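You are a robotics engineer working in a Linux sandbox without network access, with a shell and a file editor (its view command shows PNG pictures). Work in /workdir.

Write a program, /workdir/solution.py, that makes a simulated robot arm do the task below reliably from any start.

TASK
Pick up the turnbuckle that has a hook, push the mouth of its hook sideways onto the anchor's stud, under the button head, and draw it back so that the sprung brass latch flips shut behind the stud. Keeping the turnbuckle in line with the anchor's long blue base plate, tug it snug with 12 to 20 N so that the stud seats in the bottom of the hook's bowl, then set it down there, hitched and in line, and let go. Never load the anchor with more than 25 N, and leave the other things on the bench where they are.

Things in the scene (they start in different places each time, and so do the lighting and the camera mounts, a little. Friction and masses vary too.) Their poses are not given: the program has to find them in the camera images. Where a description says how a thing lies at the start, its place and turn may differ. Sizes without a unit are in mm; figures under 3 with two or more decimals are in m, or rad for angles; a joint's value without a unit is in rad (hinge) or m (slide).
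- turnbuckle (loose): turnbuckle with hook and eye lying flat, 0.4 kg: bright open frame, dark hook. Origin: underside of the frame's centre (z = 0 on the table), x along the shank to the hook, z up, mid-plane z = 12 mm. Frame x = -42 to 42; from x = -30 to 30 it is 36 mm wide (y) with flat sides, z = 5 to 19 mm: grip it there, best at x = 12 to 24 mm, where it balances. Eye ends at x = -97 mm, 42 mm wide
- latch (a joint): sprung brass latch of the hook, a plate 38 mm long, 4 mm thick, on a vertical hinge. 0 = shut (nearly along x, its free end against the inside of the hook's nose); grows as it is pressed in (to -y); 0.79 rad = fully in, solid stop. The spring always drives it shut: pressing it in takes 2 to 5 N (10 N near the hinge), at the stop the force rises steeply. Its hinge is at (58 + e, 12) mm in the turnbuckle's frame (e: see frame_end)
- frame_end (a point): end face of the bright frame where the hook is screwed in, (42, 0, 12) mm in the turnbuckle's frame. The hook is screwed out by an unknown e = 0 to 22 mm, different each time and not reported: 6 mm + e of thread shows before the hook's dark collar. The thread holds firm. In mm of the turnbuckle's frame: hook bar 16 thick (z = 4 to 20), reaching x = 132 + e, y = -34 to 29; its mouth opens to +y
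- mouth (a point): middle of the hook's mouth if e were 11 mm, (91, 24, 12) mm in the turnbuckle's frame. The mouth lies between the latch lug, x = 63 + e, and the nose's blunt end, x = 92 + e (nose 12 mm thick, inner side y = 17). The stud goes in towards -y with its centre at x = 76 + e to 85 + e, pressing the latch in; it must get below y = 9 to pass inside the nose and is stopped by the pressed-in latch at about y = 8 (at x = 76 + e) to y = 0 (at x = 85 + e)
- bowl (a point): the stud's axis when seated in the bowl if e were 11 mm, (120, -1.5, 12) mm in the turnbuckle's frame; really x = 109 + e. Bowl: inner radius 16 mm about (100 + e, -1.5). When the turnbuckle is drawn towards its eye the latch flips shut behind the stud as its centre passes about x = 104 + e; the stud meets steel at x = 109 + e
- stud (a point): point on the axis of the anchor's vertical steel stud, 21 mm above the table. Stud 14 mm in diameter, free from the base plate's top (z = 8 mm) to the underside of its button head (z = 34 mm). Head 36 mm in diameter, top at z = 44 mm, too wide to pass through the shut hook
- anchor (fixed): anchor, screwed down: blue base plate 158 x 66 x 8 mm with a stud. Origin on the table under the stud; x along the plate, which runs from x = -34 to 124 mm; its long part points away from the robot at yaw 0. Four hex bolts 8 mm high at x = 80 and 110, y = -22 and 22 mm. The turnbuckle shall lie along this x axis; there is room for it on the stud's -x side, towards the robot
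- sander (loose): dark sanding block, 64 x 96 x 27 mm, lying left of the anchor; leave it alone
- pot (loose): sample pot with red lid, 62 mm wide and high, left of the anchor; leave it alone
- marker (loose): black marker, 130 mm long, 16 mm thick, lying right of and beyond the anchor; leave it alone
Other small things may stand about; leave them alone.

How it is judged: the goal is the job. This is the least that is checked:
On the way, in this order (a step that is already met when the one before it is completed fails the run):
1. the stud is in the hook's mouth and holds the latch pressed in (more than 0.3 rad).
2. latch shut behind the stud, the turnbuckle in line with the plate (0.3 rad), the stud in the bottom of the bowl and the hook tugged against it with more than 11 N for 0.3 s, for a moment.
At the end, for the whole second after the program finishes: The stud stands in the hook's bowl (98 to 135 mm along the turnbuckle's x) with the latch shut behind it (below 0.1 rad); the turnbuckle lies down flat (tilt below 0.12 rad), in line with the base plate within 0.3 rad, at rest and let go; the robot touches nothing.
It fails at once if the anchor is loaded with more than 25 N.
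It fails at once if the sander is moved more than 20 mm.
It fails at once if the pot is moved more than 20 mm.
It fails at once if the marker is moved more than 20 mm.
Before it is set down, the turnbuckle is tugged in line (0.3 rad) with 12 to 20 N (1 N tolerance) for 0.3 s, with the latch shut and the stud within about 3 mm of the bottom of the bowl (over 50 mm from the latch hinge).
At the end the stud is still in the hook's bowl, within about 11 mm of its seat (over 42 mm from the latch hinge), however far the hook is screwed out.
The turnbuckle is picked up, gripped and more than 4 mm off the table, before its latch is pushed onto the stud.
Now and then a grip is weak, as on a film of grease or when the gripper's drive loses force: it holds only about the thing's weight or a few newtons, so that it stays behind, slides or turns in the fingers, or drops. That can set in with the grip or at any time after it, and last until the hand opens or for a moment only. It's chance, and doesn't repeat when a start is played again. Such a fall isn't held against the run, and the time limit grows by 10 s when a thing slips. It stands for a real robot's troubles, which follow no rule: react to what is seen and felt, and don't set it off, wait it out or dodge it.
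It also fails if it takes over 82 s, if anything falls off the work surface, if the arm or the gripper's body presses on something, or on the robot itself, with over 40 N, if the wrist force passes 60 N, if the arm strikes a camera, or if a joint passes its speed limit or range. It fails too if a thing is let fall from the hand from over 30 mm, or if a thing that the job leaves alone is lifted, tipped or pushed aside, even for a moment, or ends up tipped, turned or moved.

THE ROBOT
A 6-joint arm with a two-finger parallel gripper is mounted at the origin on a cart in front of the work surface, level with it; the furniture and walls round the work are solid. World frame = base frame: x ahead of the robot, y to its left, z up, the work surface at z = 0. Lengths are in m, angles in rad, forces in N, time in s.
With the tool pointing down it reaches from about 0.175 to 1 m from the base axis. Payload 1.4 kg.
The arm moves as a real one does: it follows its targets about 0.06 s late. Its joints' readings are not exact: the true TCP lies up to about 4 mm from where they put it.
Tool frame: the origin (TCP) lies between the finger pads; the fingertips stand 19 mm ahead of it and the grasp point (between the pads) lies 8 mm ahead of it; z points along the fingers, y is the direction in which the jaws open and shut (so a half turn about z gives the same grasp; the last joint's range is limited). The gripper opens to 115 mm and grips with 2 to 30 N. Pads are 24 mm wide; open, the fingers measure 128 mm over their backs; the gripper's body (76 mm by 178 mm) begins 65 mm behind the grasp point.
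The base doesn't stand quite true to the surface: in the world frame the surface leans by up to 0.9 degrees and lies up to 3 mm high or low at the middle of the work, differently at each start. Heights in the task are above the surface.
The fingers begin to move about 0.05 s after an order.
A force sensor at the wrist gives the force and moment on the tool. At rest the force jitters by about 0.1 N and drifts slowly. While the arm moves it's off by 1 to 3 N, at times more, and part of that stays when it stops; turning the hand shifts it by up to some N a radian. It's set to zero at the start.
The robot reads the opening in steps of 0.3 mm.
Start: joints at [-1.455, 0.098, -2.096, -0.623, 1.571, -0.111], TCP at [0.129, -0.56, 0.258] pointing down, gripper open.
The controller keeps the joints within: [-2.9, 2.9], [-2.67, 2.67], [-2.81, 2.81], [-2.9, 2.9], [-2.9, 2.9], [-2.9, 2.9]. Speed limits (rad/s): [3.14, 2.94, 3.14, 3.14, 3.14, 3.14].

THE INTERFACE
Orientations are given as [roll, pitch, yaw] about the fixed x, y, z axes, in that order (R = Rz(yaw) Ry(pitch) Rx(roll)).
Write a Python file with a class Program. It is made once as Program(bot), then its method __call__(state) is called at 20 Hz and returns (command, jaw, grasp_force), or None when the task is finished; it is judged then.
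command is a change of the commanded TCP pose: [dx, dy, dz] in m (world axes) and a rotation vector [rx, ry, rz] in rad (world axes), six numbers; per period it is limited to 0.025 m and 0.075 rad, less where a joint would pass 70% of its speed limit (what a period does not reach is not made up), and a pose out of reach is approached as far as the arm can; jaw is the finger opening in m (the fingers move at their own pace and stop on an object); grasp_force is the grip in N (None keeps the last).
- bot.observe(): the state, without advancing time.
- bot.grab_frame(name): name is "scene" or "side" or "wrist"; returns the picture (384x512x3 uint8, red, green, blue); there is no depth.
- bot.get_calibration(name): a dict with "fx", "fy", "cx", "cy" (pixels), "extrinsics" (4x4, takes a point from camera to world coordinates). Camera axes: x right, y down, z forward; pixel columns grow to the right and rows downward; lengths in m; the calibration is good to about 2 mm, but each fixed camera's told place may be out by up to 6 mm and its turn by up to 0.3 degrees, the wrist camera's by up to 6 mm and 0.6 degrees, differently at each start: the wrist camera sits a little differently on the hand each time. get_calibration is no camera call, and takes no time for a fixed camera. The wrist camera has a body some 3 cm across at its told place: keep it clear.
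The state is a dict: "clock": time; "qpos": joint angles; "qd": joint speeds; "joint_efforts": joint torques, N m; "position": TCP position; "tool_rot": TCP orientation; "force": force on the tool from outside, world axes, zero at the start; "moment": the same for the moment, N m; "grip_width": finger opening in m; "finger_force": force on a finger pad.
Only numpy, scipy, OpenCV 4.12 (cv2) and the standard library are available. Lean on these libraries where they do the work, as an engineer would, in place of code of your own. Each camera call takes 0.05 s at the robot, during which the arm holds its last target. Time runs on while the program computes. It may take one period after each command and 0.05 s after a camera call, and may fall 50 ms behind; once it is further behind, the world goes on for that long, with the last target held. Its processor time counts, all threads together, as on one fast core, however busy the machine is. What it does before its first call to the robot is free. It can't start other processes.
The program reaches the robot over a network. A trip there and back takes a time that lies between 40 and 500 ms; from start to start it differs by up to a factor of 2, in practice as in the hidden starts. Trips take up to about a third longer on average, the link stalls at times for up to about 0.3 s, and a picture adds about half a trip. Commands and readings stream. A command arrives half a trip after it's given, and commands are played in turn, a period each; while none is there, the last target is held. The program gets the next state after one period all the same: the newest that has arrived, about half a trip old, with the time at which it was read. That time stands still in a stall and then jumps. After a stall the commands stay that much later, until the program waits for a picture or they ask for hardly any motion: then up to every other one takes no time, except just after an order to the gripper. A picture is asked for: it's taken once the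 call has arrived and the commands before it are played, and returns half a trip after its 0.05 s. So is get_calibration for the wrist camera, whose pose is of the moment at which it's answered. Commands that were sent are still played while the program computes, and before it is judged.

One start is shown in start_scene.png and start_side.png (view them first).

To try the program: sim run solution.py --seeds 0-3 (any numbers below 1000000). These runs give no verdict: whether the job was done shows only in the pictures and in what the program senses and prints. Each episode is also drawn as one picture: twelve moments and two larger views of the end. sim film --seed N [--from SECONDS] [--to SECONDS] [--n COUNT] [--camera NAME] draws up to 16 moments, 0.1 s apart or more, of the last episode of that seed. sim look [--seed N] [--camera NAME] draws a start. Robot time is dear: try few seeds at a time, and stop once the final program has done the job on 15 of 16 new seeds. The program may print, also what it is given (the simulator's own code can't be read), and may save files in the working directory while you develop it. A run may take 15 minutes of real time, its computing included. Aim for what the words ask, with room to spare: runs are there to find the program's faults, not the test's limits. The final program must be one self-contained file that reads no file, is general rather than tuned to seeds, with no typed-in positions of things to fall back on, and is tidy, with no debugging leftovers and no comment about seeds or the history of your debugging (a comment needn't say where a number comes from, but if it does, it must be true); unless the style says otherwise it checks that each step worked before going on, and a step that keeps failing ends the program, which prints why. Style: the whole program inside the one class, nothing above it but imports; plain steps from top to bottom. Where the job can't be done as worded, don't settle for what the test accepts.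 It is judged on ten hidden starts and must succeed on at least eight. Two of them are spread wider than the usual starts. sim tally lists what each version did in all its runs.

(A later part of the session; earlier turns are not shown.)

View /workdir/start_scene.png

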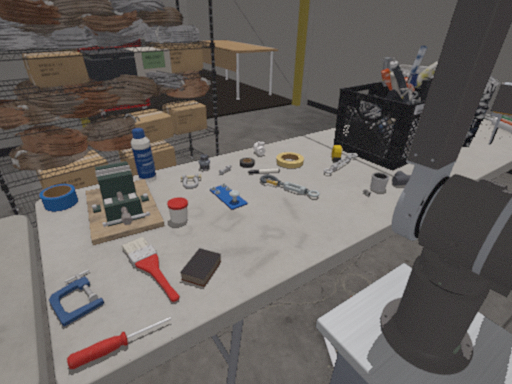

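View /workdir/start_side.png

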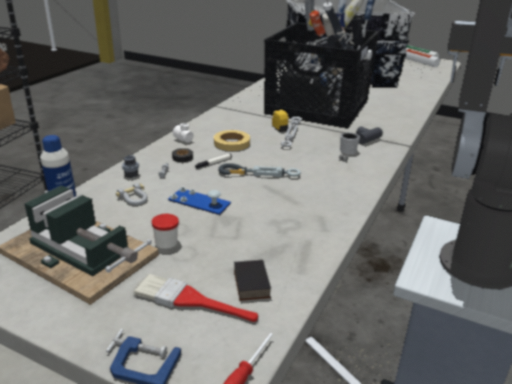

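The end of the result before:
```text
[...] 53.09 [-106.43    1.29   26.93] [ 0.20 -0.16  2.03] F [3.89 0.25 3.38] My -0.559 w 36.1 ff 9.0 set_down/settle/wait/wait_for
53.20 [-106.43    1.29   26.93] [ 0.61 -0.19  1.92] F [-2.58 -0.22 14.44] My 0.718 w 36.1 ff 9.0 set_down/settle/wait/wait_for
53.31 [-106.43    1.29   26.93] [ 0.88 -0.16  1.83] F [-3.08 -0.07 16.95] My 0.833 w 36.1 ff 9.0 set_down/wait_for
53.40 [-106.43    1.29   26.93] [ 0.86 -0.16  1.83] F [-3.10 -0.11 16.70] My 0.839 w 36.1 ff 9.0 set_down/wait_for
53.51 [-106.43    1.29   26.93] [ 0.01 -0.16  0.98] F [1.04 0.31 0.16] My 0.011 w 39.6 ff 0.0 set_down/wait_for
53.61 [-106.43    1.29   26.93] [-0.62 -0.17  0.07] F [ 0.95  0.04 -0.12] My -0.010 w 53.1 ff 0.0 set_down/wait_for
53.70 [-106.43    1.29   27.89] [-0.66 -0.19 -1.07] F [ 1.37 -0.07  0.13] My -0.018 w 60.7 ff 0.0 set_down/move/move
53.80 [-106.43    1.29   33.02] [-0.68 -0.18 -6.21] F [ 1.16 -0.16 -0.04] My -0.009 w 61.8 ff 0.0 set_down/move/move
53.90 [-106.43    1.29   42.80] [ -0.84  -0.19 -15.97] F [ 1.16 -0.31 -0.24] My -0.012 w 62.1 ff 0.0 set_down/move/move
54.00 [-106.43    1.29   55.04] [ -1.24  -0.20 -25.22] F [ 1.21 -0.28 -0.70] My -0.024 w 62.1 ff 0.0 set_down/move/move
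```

```bash
cd /workdir; python3 - <<'E'
import re
s=open('solution.py').read()
a=s.index("    def job(self):"); b=s.index("    def stud(self):")
s=s[:a]+'''    def job(self):
        for _ in range(self.TRIES):
            try:
                yield from self.locate()
                yield from self.pick_up()
                if self.inside_hook():
                    yield from self.lift_on_stud()
                else:
                    yield from self.bring_to_stud()
                    yield from self.press_latch()
                yield from self.draw_back()
                yield from self.tug()
                yield from self.set_down()
                yield from self.check_result()
                self.say("done: hitched, tugged and set down")
                return
            except RuntimeError as error:
                why = str(error)
            self.say(f"step failed: {why}")
            yield from self.ease_off()
            yield from self.set_down()
        self.say(f"giving up after {self.TRIES} tries: {why}")

    def locate(self):
        """Finds the anchor and the turnbuckle, and ends above the turnbuckle."""
        if self.anchor is not None and self.hook is not None and (yield from self.inspect()):
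            return
        for lookout in self.LOOKOUTS:
            yield from self.move(self.hand_down(lookout, 0.0), 0.45)
            yield from self.look()
            self.calibrate_mount()
            if self.anchor is None:
                self.anchor = self.find_anchor()
            if self.hook is None:
                self.hook = self.find_hook()
            if self.anchor is not None and self.hook is not None and (yield from self.inspect()):
                return
        raise RuntimeError(f"the {'anchor' if self.anchor is None else 'turnbuckle'} is not to be seen")

    def inspect(self):
        """Looks at the whole turnbuckle where it is thought to lie; tells whether it is there."""
        x, y, _ = self.apply(self.hook, (0.05, 0, 0))
        yield from self.move(self.hand_down((x, y, 0.17), self.yaw(self.hook)), 0.35)
        yield from self.look()
        self.calibrate_mount()
        self.hook = self.find_hook()
        if self.hook is None:
            return False
        if self.at_anchor():
            self.measure_anchor()
        self.say(f"DBG hook {self.hook[:3,3]*1e3} {self.yaw(self.hook):.3f} e {self.screw*1e3:.1f} score {self.score:.2f} anchor {self.anchor[:3,3]*1e3} {self.yaw(self.anchor):.3f}")
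        return True

    def pick_up(self):
        """Grips the frame where it balances and notes how the hook sits in the hand."""
        if not self.calibrated:
            raise RuntimeError("the finger pads are not to be seen")
        balance = np.array([np.interp(self.screw, (0, 0.022), (0.012, 0.024)) - self.screw, 0, 0])
        self.jaw, self.grip = self.NARROW, self.FIRM
        above = self.apply(self.hook, balance) + (0, 0, self.FINGERTIP + 0.04)
        yield from self.move(self.hand_down(above, self.yaw(self.hook)), 0.2)
        yield from self.look()
        hook, _, share = self.fit_hook(self.hook, self.screw, 0.008, (0.005, 0.005, 0.004, 0.03, 0))
        if share < 0.6:
            raise RuntimeError("the turnbuckle is not seen under the hand")
        self.hook = hook
        self.bench = (self.anchor if self.at_anchor() else hook)[2, 3]
        self.say(f"DBG low {share:.2f} {self.hook[:3,3]*1e3} {self.yaw(self.hook):.3f}")

        x, y, _ = self.apply(hook, balance)
        yield from self.note_free_force()
        yield from self.move(self.hand_down((x, y, self.bench + self.GRIP_HEIGHT + 0.005), self.yaw(hook)),
                             0.06, self.check_force)
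        yield from self.move(self.at_height(self.GRIP_HEIGHT), 0.015, self.check_force)
        yield from self.settle()
        self.jaw = 0.0
        yield from self.wait_for(lambda: self.state["finger_force"] > 1, 1.5)
        yield from self.look()
        self.width = self.state["grip_width"]
        if abs(self.width - self.FRAME_WIDTH) > 0.003:
            raise RuntimeError(f"the fingers closed to {1000 * self.width:.0f} mm, not on the frame")
        self.check_fingers()

        centred = self.pose((*self.state["position"][:2], hook[2, 3]), self.yaw(self.hand())) @ self.pose(-balance)
        hook, _, share = self.fit_hook(centred, self.screw, 0.005, (0.003, 0.002, 0.003, 0.015, 0))
        if share < 0.6:
            raise RuntimeError("the hook is not seen in front of the fingers")
        self.hook = hook
        self.in_hand = self.as_gripped = np.linalg.inv(self.hand()) @ hook
        self.say(f"DBG gripped {self.width*1e3:.1f} {share:.2f} {self.in_hand[:3,3]*1e3} yaw {self.yaw(self.in_hand):.3f} z {hook[2,3]*1e3:.1f}")

    def lift_on_stud(self):
        """Lifts a turnbuckle that was left at the stud, no higher than the stud's head allows."""
        rise = self.anchor[2, 3] + self.STUD_MID - self.HOOK_MID - self.hook[2, 3]
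        yield from self.move(self.shifted((0, 0, rise)), 0.02, self.check_push)
        yield from self.check_grip()
        yield from self.note_free_force()

    def bring_to_stud(self):
        """Carries the turnbuckle to the anchor and holds it in line, its mouth before the stud."""
        if self.under_head():
            yield from self.lift_on_stud()
            x, y = self.stud()
            way_out = np.array([0.0, 1.0]) if y > 0 and x < 0.125 else self.stud() - self.BOWL
            step = -0.055 * self.hook[:3, :2] @ way_out / np.linalg.norm(way_out)
            yield from self.move(self.shifted(step), 0.04, self.check_push)
        yield from self.move(self.at_height(self.GRIP_HEIGHT + self.CARRY_HEIGHT), 0.12)
        yield from self.check_grip()
        yield from self.note_free_force()
        yield from self.move(self.hand_for(self.CLEAR, 0.05), 0.25, self.check_carry)
        self.bench = self.anchor[2, 3]
        yield from self.check_grip()
        self.measure_anchor()
        yield from self.note_free_force()
        yield from self.move(self.hand_for(self.CLEAR, 0.002), 0.08, self.check_push)
        yield from self.check_grip()
        yield from self.move(self.hand_for(self.FRONT), 0.05, self.check_push)
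        yield from self.check_grip()
        self.measure_anchor()
        yield from self.note_free_force()

    def press_latch(self):
        """Pushes the mouth sideways onto the stud, which presses the latch in."""
        yield from self.move(self.hand_for(self.MOUTH), 0.03, self.check_push)
        yield from self.move(self.hand_for(self.PRESSED), 0.02, self.check_push)
        yield from self.check_grip()
        if np.linalg.norm(self.stud() - self.PRESSED) > 0.005:
            raise RuntimeError("the stud has not entered the mouth")

    def draw_back(self):
        """Draws the hook back until the latch is past the stud and the stud just short of its seat."""
        yield from self.move(self.hand_for(self.BOWL), 0.025, self.check_push)
        yield from self.move(self.hand_for(self.LATCHED), 0.01, self.check_push)
        yield from self.check_grip()
        if self.latch_angle() < self.LATCH_SHUT:
            yield from self.note_free_force()
        self.say(f"DBG latch {self.latch_angle():.3f}")

    def tug(self):
        """Pulls along the plate until the force has held steady, checks the hitch and lets off."""
        start = steady_since = self.state["clock"]
        while self.state["clock"] - steady_since < 0.6:
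            self.check_fingers()
            self.hook = self.hand() @ self.in_hand
            if self.stud()[0] > self.SEAT[0] + 0.005 or self.state["clock"] - start > 8:
                raise RuntimeError("the fingers slide along the frame instead of tugging")
            if abs(self.load()[0] - self.TUG) > self.TUG_MARGIN:
                steady_since = self.state["clock"]
            yield self.pull_towards(self.TUG)
        yield from self.check_grip()
        self.say(f"tugged with {self.load()[0]:.1f} N")
        self.check_hitch(0.004)
        for _ in range(60):
            if self.load()[0] < 2:
                break
            yield self.pull_towards(-self.TUG)

    def set_down(self):
        """Lowers what is between the fingers until its weight is off, opens them and lifts them clear.

        The last of the way is made with a soft grip, in which the turnbuckle can
        settle with its hook on the plate and its frame on the bench.
        """
        if self.in_hand is not None:
            self.hook, self.in_hand = self.hand() @ self.in_hand, None
            if self.state["grip_width"] > self.FRAME_WIDTH / 2:
                if self.height() > self.GRIP_HEIGHT + 0.025:
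                    yield from self.move(self.at_height(self.GRIP_HEIGHT + 0.022), 0.08)
                yield from self.settle()
                yield from self.note_free_force()
                self.grip = self.SOFT
                while self.height() > self.GRIP_HEIGHT + 0.001 and self.state["force"][2] - self.free_force[2] < 2.7:
                    speed = 0.012 if self.height() > self.GRIP_HEIGHT + 0.007 else 0.004
                    yield self.command(self.shifted((0, 0, -speed * self.PERIOD * self.fresh)))
        if self.jaw < self.WIDE:
            self.jaw = max(self.NARROW, self.state["grip_width"] + 0.01)
            yield from self.wait_for(lambda: self.state["grip_width"] > self.jaw - 0.004, 1.5)
            yield from self.move(self.shifted((0, 0, 0.05)), 0.15)
            self.jaw = self.WIDE

    def check_result(self):
        if not (yield from self.inspect()):
            raise RuntimeError("the turnbuckle is not seen on the anchor")
        self.check_hitch(0.008)

    # ---------------------------------------------------------------- checks

    def check_force(self):
        if np.linalg.norm(self.state["force"] - self.free_force) > self.PUSH_LIMIT:
            raise RuntimeError("the hand or the hook has run into something")

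    def check_fingers(self):
        if abs(self.state["grip_width"] - self.width) > 0.002 or self.state["finger_force"] < self.FIRM / 2:
            raise RuntimeError("the fingers have lost their hold")

    def check_carry(self):
        self.check_force()
        if self.state["grip_width"] < self.FRAME_WIDTH / 2:
            raise RuntimeError("the turnbuckle has dropped")

    def check_push(self):
        self.check_force()
        self.check_fingers()

    def check_grip(self):
        """Makes sure in a new picture that the hook still sits in the hand as it was gripped."""
        yield from self.look()
        self.check_fingers()
        hand, bowl = self.hand(), (*self.BOWL, self.HOOK_MID)
        hook, _, share = self.fit_hook(hand @ self.in_hand, self.screw, 0.005, (0.003, 0.001, 0.003, 0.01, 0))
        shift = self.apply(hook, bowl) - self.apply(hand @ self.as_gripped, bowl)
        self.say(f"DBG grip share {share:.2f} shift {shift * 1000} stud {self.apply(np.linalg.inv(hook), self.apply(self.anchor, (0, 0, self.STUD_MID)))*1000}")
        if share < 0.6 or np.linalg.norm(shift) > 0.003:
            raise RuntimeError("the turnbuckle has slipped in the fingers")
        self.hook, self.in_hand = hook, np.linalg.inv(hand) @ hook

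    def check_hitch(self, play):
        """Makes sure, by the last picture, that the hook is latched, seated and in line."""
        self.say(f"DBG hitch {self.stud()*1e3} askew {self.yaw(np.linalg.inv(self.anchor) @ self.hook):.3f} latch {self.latch_angle():.3f}")
        if self.latch_angle() > self.LATCH_SHUT:
            raise RuntimeError("the latch is not shut")
        if np.linalg.norm(self.stud() - self.SEAT) > play:
            raise RuntimeError("the stud is not in its seat")
        if abs(self.yaw(np.linalg.inv(self.anchor) @ self.hook)) > 0.2:
            raise RuntimeError("the turnbuckle is not in line with the plate")

'''+s[b:]
s=s.replace('''    def wait_for(self''','''    def pull_towards(self, force):
        """One period of force control: pulls along the plate and gives way across it."""
        error = (self.load() - (force, 0, 0)) * self.fresh
        return self.command(self.shifted(self.anchor[:3, :3] @ np.clip(2e-5 * error, -2e-4, 2e-4)))

    def ease_off(self):
        """Takes the target back to where the hand is, so that it pushes on nothing."""
        yield from self.move(self.hand_down(self.state["position"], self.yaw(self.hand())), 0.15)

    def wait_for(self''')
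s=s.replace('''    def hand(self):''','''    def load(self):
        """The force on the hand from outside, in the anchor's axes."""
        return (self.state["force"] - self.free_force) @ self.anchor[:3, :3]

    def hand(self):''')
s=s.replace('''    def at_height(self, height):
        """The commanded pose, moved to a height above the bench."""
        return self.pose((0, 0, self.bench + height - self.target[2, 3])) @ self.target
''','''    def shifted(self, step):
        return self.pose(step) @ self.target

    def height(self):
        """The commanded height above the bench."""
        return self.target[2, 3] - self.bench

    def at_height(self, height):
        return self.shifted((0, 0, height - self.height()))
''')
s=s.replace("((0.67, -0.07, 0.48), (0.58, -0.2, 0.48), (0.72, 0.12, 0.45), (0.52, 0.1, 0.48))","((0.69, -0.06, 0.48), (0.77, 0.08, 0.42), (0.55, -0.2, 0.48), (0.55, 0.15, 0.48))")
s=s.replace("0.115, 0.062, 0.036","0.115, 0.056, 0.036").replace("FINGERTIP + 0.0035","FINGERTIP + 0.003").replace("PUSH_LIMIT = 12.0","PUSH_LIMIT = 11.0\n    LATCH_SHUT = 0.1").replace("30.0, 9.0","30.0, 10.0")
s=s.replace("        self.steps = self.job()","        self.calibrated = False\n        self.steps = self.job()")
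s=s.replace('''        if share < 0.6:
            raise RuntimeError("the finger pads are not seen")
        self.mount[:3, 3] -= self.hand()[:3, :3].T @ (seen - pads)[:3, 3]
        self.place_camera(self.seen.shape)
''','''        if share > 0.7:
            self.mount[:3, 3] -= self.hand()[:3, :3].T @ (seen - pads)[:3, 3]
            self.place_camera(self.seen.shape)
            self.calibrated = True
''')
s=s.replace('''            raise RuntimeError("the anchor is not seen where it was")
        self.anchor = anchor
''','''            self.anchor = None
            raise RuntimeError("the anchor is not seen where it was")
        self.anchor, self.bench = anchor, anchor[2, 3]
''')
# drop the pitch freedom
s=s.replace("(0.01, 0.01, 0.01, 0, 0, 0)","(0.01, 0.01, 0.01, 0, 0)").replace("(0.01, 0.01, 0.003, 0, 0.05, 0)","(0.01, 0.01, 0.003, 0.05, 0)").replace("(0.01, 0.01, 0.008, 0, 0.01, 0)","(0.01, 0.01, 0.008, 0.01, 0)").replace("(0.01, 0.01, 0.006, 0, 0.1, 0.01)","(0.01, 0.01, 0.006, 0.1, 0.01)")
s=s.replace("x, y, z, pitch, yaw and e","x, y, z, yaw and e").replace("1e-7), np.zeros(6)","1e-7), np.zeros(5)").replace("change = np.zeros(6)","change = np.zeros(5)")
s=s.replace('''            lever = np.cross(rim - pivot, across)
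            slope = np.c_[across, lever @ pose[:3, 1], lever[:, 2], -(across @ pose[:3, 0]) * on_body]
''','''            slope = np.c_[across, np.cross(rim - pivot, across)[:, 2], -(across @ pose[:3, 0]) * on_body]
''')
s=s.replace('''            shift = np.eye(4)
            shift[:3, :3] = Rotation.from_rotvec(change[3] * pose[:3, 1] + (0, 0, change[4])).as_matrix()
            shift[:3, 3] = pivot + change[:3] - shift[:3, :3] @ pivot
            pose, screw, moved = shift @ pose, screw + change[5], moved + change
''','''            pose = self.pose(pivot + change[:3], change[3]) @ self.pose(-pivot) @ pose
            screw, moved = screw + change[4], moved + change
''')
s=s.replace('''        self.state = self.bot.observe()
        self.place_camera''','''        self.state = self.bot.observe()
        if np.linalg.norm(self.state["position"] - self.target[:3, 3]) > 0.015:
            self.target = self.hand()
            raise RuntimeError("the arm has not reached its target")
        self.place_camera''')
open('solution.py','w').write(s)
E
cat > touch.py <<'E'
Base2=Program
class Program(Base2):
    def feel(s,sign,f):
        yield from s.settle(); yield from s.note_free_force()
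        while sign*(s.free_force[2]-s.state['force'][2])<f: yield s.command(s.shifted((0,0,sign*0.00012)))
    def move(s, goal, speed, check=None):
        yield from super().move(goal, speed, check)
        if speed==0.015:
            yield from s.feel(-1,1.5)
            s.say('TOUCH table by touch %.1f, by vision %.1f'%(1e3*(s.state['position'][2]-0.019),1e3*s.bench))
            yield from super().move(goal,0.03)
    def draw_back(s):
        yield from super().draw_back()
        g=s.target; z=s.state['position'][2]
        for sign in (-1,1):
            yield from s.feel(sign,0.8); s.say('CLEARANCE %.1f'%(1e3*(s.state['position'][2]-z)))
            yield from super().move(g,0.02)
        yield from s.settle(); yield from s.note_free_force()
E
cat solution.py tail.py touch.py > dev.py; sim run dev.py --seeds 11; sim run dev.py --seeds 7;  sim run dev.py --seeds 17
```

```text
seed 11: ran (44.43 s, 0.93 s of it while the program computed)
  peaks (forces smoothed over 0.04 s; joint_speed as a share of its limit): {'wrist_N': 16.4, 'joint_speed': 0.28}
  printed:
      3.8 s  DBG mount 1.00 [-3.707   3.3158  3.9174]
      6.5 s  DBG mount 1.00 [-0.015  -0.0235  0.0125]
      6.5 s  DBG hook [452.577  -37.9536  -1.8235] -0.029 e 10.6 score 0.66 anchor [501.537  157.1554  -4.5215] -0.153
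      8.4 s  DBG low 1.00 [452.8083 -36.8831   0.3506] -0.029
     12.7 s  TOUCH table by touch -1.0, by vision 0.4
     14.0 s  DBG gripped 35.7 1.00 [-7.693   0.0514 22.5553] yaw 0.001 z 0.5
     15.4 s  DBG grip share 1.00 shift [ 0.0587  0.0009 -0.0046] stud [ 44.2183 195.4761 -42.9278]
     17.2 s  DBG grip share 1.00 shift [ 0.0451  0.009  -0.0382] stud [ 79.8992  64.0629 -38.6593]
     17.2 s  DBG anchor share 0.87 [500.6614 163.1049  -6.4443] -0.153 stud [ 78.1308  69.8109 -40.581 ]
     19.0 s  DBG grip share 1.00 shift [0.0354 0.0154 0.1155] stud [79.9286 64.112   9.2356]
     20.4 s  DBG grip share 1.00 shift [0.0095 0.0128 0.0838] stud [79.8335 37.9482 11.3273]
     20.4 s  DBG anchor share 0.93 [500.5823 162.5839  -4.3641] -0.156 stud [79.8342 37.4213 13.4075]
     23.4 s  DBG grip share 1.00 shift [-0.0301 -0.1229 -0.1536] stud [84.982   7.0545 11.6283]
     26.1 s  DBG grip share 0.97 shift [ 0.1379 -0.0684  0.3715] stud [105.3014  -1.4636  10.8765]
     26.3 s  DBG latch -0.008
     28.0 s  CLEARANCE -2.7
     32.5 s  CLEARANCE 8.7
     37.3 s  DBG grip share 0.95 shift [ 0.165  -0.0971 -0.112 ] stud [108.4921  -1.7048   8.7322]
     37.3 s  tugged with 14.4 N
     37.3 s  DBG hitch [108.4921  -1.7048] askew -0.001 latch -0.000
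     42.8 s  DBG mount 0.99 [-0.1609  0.0502  0.0666]
     42.8 s  DBG anchor share 1.00 [501.0973 160.859   -4.0536] -0.156 stud [106.8837  -1.9995  17.6087]
     42.8 s  DBG hook [395.8178 179.4154  -0.6623] -0.156 e 7.6 score 0.59 anchor [501.0973 160.859   -4.0536] -0.156
     42.8 s  DBG hitch [106.8837  -1.9995] askew 0.000 latch -0.008
     42.8 s  done: hitched, tugged and set down
    data/r002.pkl
seed 11 drawn, picture: /workdir/pics/film_8_11.png
1 run
seed 7: ran (43.6 s, 0.96 s of it while the program computed)
  peaks (forces smoothed over 0.04 s; joint_speed as a share of its limit): {'wrist_N': 22.35, 'joint_speed': 0.36}
  printed:
      3.7 s  DBG mount 0.96 [0.8863 0.0963 0.3095]
      6.5 s  DBG mount 1.00 [ 0.0208 -0.0142  0.0076]
      6.5 s  DBG hook [474.6236 -53.9924   0.2416] 0.332 e 5.8 score 0.62 anchor [625.1783 139.3836  -1.0487] -0.148
      8.3 s  DBG low 0.98 [474.9802 -53.1455   2.7956] 0.332
     12.6 s  TOUCH table by touch 2.1, by vision 2.8
     14.1 s  DBG gripped 35.7 1.00 [-9.5619 -0.0317 22.4857] yaw -0.002 z 3.1
     15.5 s  DBG grip share 1.00 shift [ 0.0133 -0.0011 -0.0188] stud [205.714  132.4228 -41.7612]
     17.3 s  DBG grip share 1.00 shift [ 0.0317 -0.0387 -0.1259] stud [ 79.8101  63.8111 -38.8575]
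     17.3 s  DBG anchor share 0.88 [627.432  140.989    1.9048] -0.148 stud [ 81.8019  65.7329 -35.9047]
     18.9 s  DBG grip share 1.00 shift [-0.0213 -0.0025 -0.1521] stud [79.9923 64.0864  9.6692]
     20.3 s  DBG grip share 1.00 shift [-0.0789  0.0038 -0.2767] stud [80.0484 37.9835 11.5811]
     20.3 s  DBG anchor share 0.93 [627.687  140.95     2.5494] -0.150 stud [80.3059 37.9827 12.2259]
     23.3 s  DBG grip share 1.00 shift [-0.089  -0.1235 -0.5251] stud [85.2467  7.0108 11.9635]
     26.0 s  DBG grip share 0.98 shift [-0.001  -0.0489  0.0068] stud [105.3628  -1.4641  10.8619]
     26.1 s  DBG latch -0.006
     28.1 s  CLEARANCE -3.2
     32.2 s  CLEARANCE 7.9
     37.0 s  DBG grip share 0.97 shift [ 0.0188 -0.0415 -0.526 ] stud [108.3075  -1.4127   8.3141]
     37.0 s  tugged with 14.8 N
     37.0 s  DBG hitch [108.3075  -1.4127] askew -0.000 latch 0.001
     42.0 s  DBG mount 1.00 [-0.0821 -0.0041  0.0159]
     42.0 s  DBG anchor share 1.00 [627.8095 140.1691   2.2501] -0.152 stud [107.5185  -2.1204  18.4796]
     42.0 s  DBG hook [521.6973 157.6313   4.7705] -0.143 e 3.8 score 0.56 anchor [627.8095 140.1691   2.2501] -0.152
     42.0 s  DBG hitch [107.5185  -2.1204] askew 0.009 latch -0.011
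     42.0 s  done: hitched, tugged and set down
    data/r003.pkl
seed 7 drawn, picture: /workdir/pics/film_9_7.png
1 run
seed 17: ran (47.08 s, 1.22 s of it while the program computed)
  peaks (forces smoothed over 0.04 s; joint_speed as a share of its limit): {'wrist_N': 17.58, 'joint_speed': 0.27}
  printed:
      3.7 s  DBG mount 1.00 [ 4.9959  0.5178 -1.744 ]
      5.8 s  DBG mount 1.00 [-0.0441  0.0164  0.0219]
      9.3 s  DBG mount 1.00 [ 0.0228 -0.0115 -0.0418]
      9.3 s  DBG hook [ 451.297  -285.6339   -1.9146] 0.110 e 4.0 score 0.68 anchor [658.5898  -6.678   -0.9928] -0.078
     11.2 s  DBG low 1.00 [ 451.1761 -285.0349    0.5135] 0.110
     15.5 s  TOUCH table by touch -0.7, by vision 0.5
     16.9 s  DBG gripped 35.7 1.00 [-10.4773   0.0366  22.8416] yaw 0.001 z 0.5
     18.2 s  DBG grip share 1.00 shift [ 0.0691 -0.0064  0.1237] stud [237.3369 253.7328 -39.5144]
     20.7 s  DBG grip share 1.00 shift [ 0.0718 -0.0471 -0.0073] stud [ 80.2102  64.2103 -38.3543]
     20.7 s  DBG anchor share 0.85 [656.4867  -3.4483  -0.9316] -0.077 stud [ 77.8615  67.2661 -38.2961]
     22.4 s  DBG grip share 1.00 shift [-0.0144 -0.0462 -0.1698] stud [80.0624 64.109   9.7447]
     23.8 s  DBG grip share 1.00 shift [ 0.0356 -0.0547 -0.0765] stud [79.9411 38.0086 11.3498]
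     23.8 s  DBG anchor share 0.93 [656.181   -3.8018   0.4106] -0.079 stud [79.6625 37.6334 12.692 ]
     26.6 s  DBG grip share 1.00 shift [ 0.0217 -0.183  -0.1136] stud [85.0621  7.0579 11.5195]
     29.4 s  DBG grip share 0.98 shift [ 0.1008 -0.128   0.2633] stud [105.377   -1.4429  11.0063]
     29.5 s  DBG latch -0.006
     30.8 s  CLEARANCE -1.9
     35.5 s  CLEARANCE 9.3
     40.5 s  DBG grip share 0.97 shift [ 0.034  -0.0921 -0.6825] stud [108.7697  -1.1582   8.6099]
     40.5 s  tugged with 14.8 N
     40.5 s  DBG hitch [108.7697  -1.1582] askew -0.001 latch 0.000
     45.5 s  DBG mount 1.00 [ 0.0041 -0.0024  0.0215]
     45.5 s  DBG anchor share 1.00 [656.64    -5.2011   0.2176] -0.080 stud [107.186   -2.2391  17.8689]
     45.5 s  DBG hook [550.0117   5.9461   3.3487] -0.083 e 1.9 score 0.61 anchor [656.64    -5.2011   0.2176] -0.080
     45.5 s  DBG hitch [107.186   -2.2391] askew -0.003 latch -0.011
     45.5 s  done: hitched, tugged and set down
    data/r004.pkl
seed 17 drawn, picture: /workdir/pics/film_10_17.png
1 run
```

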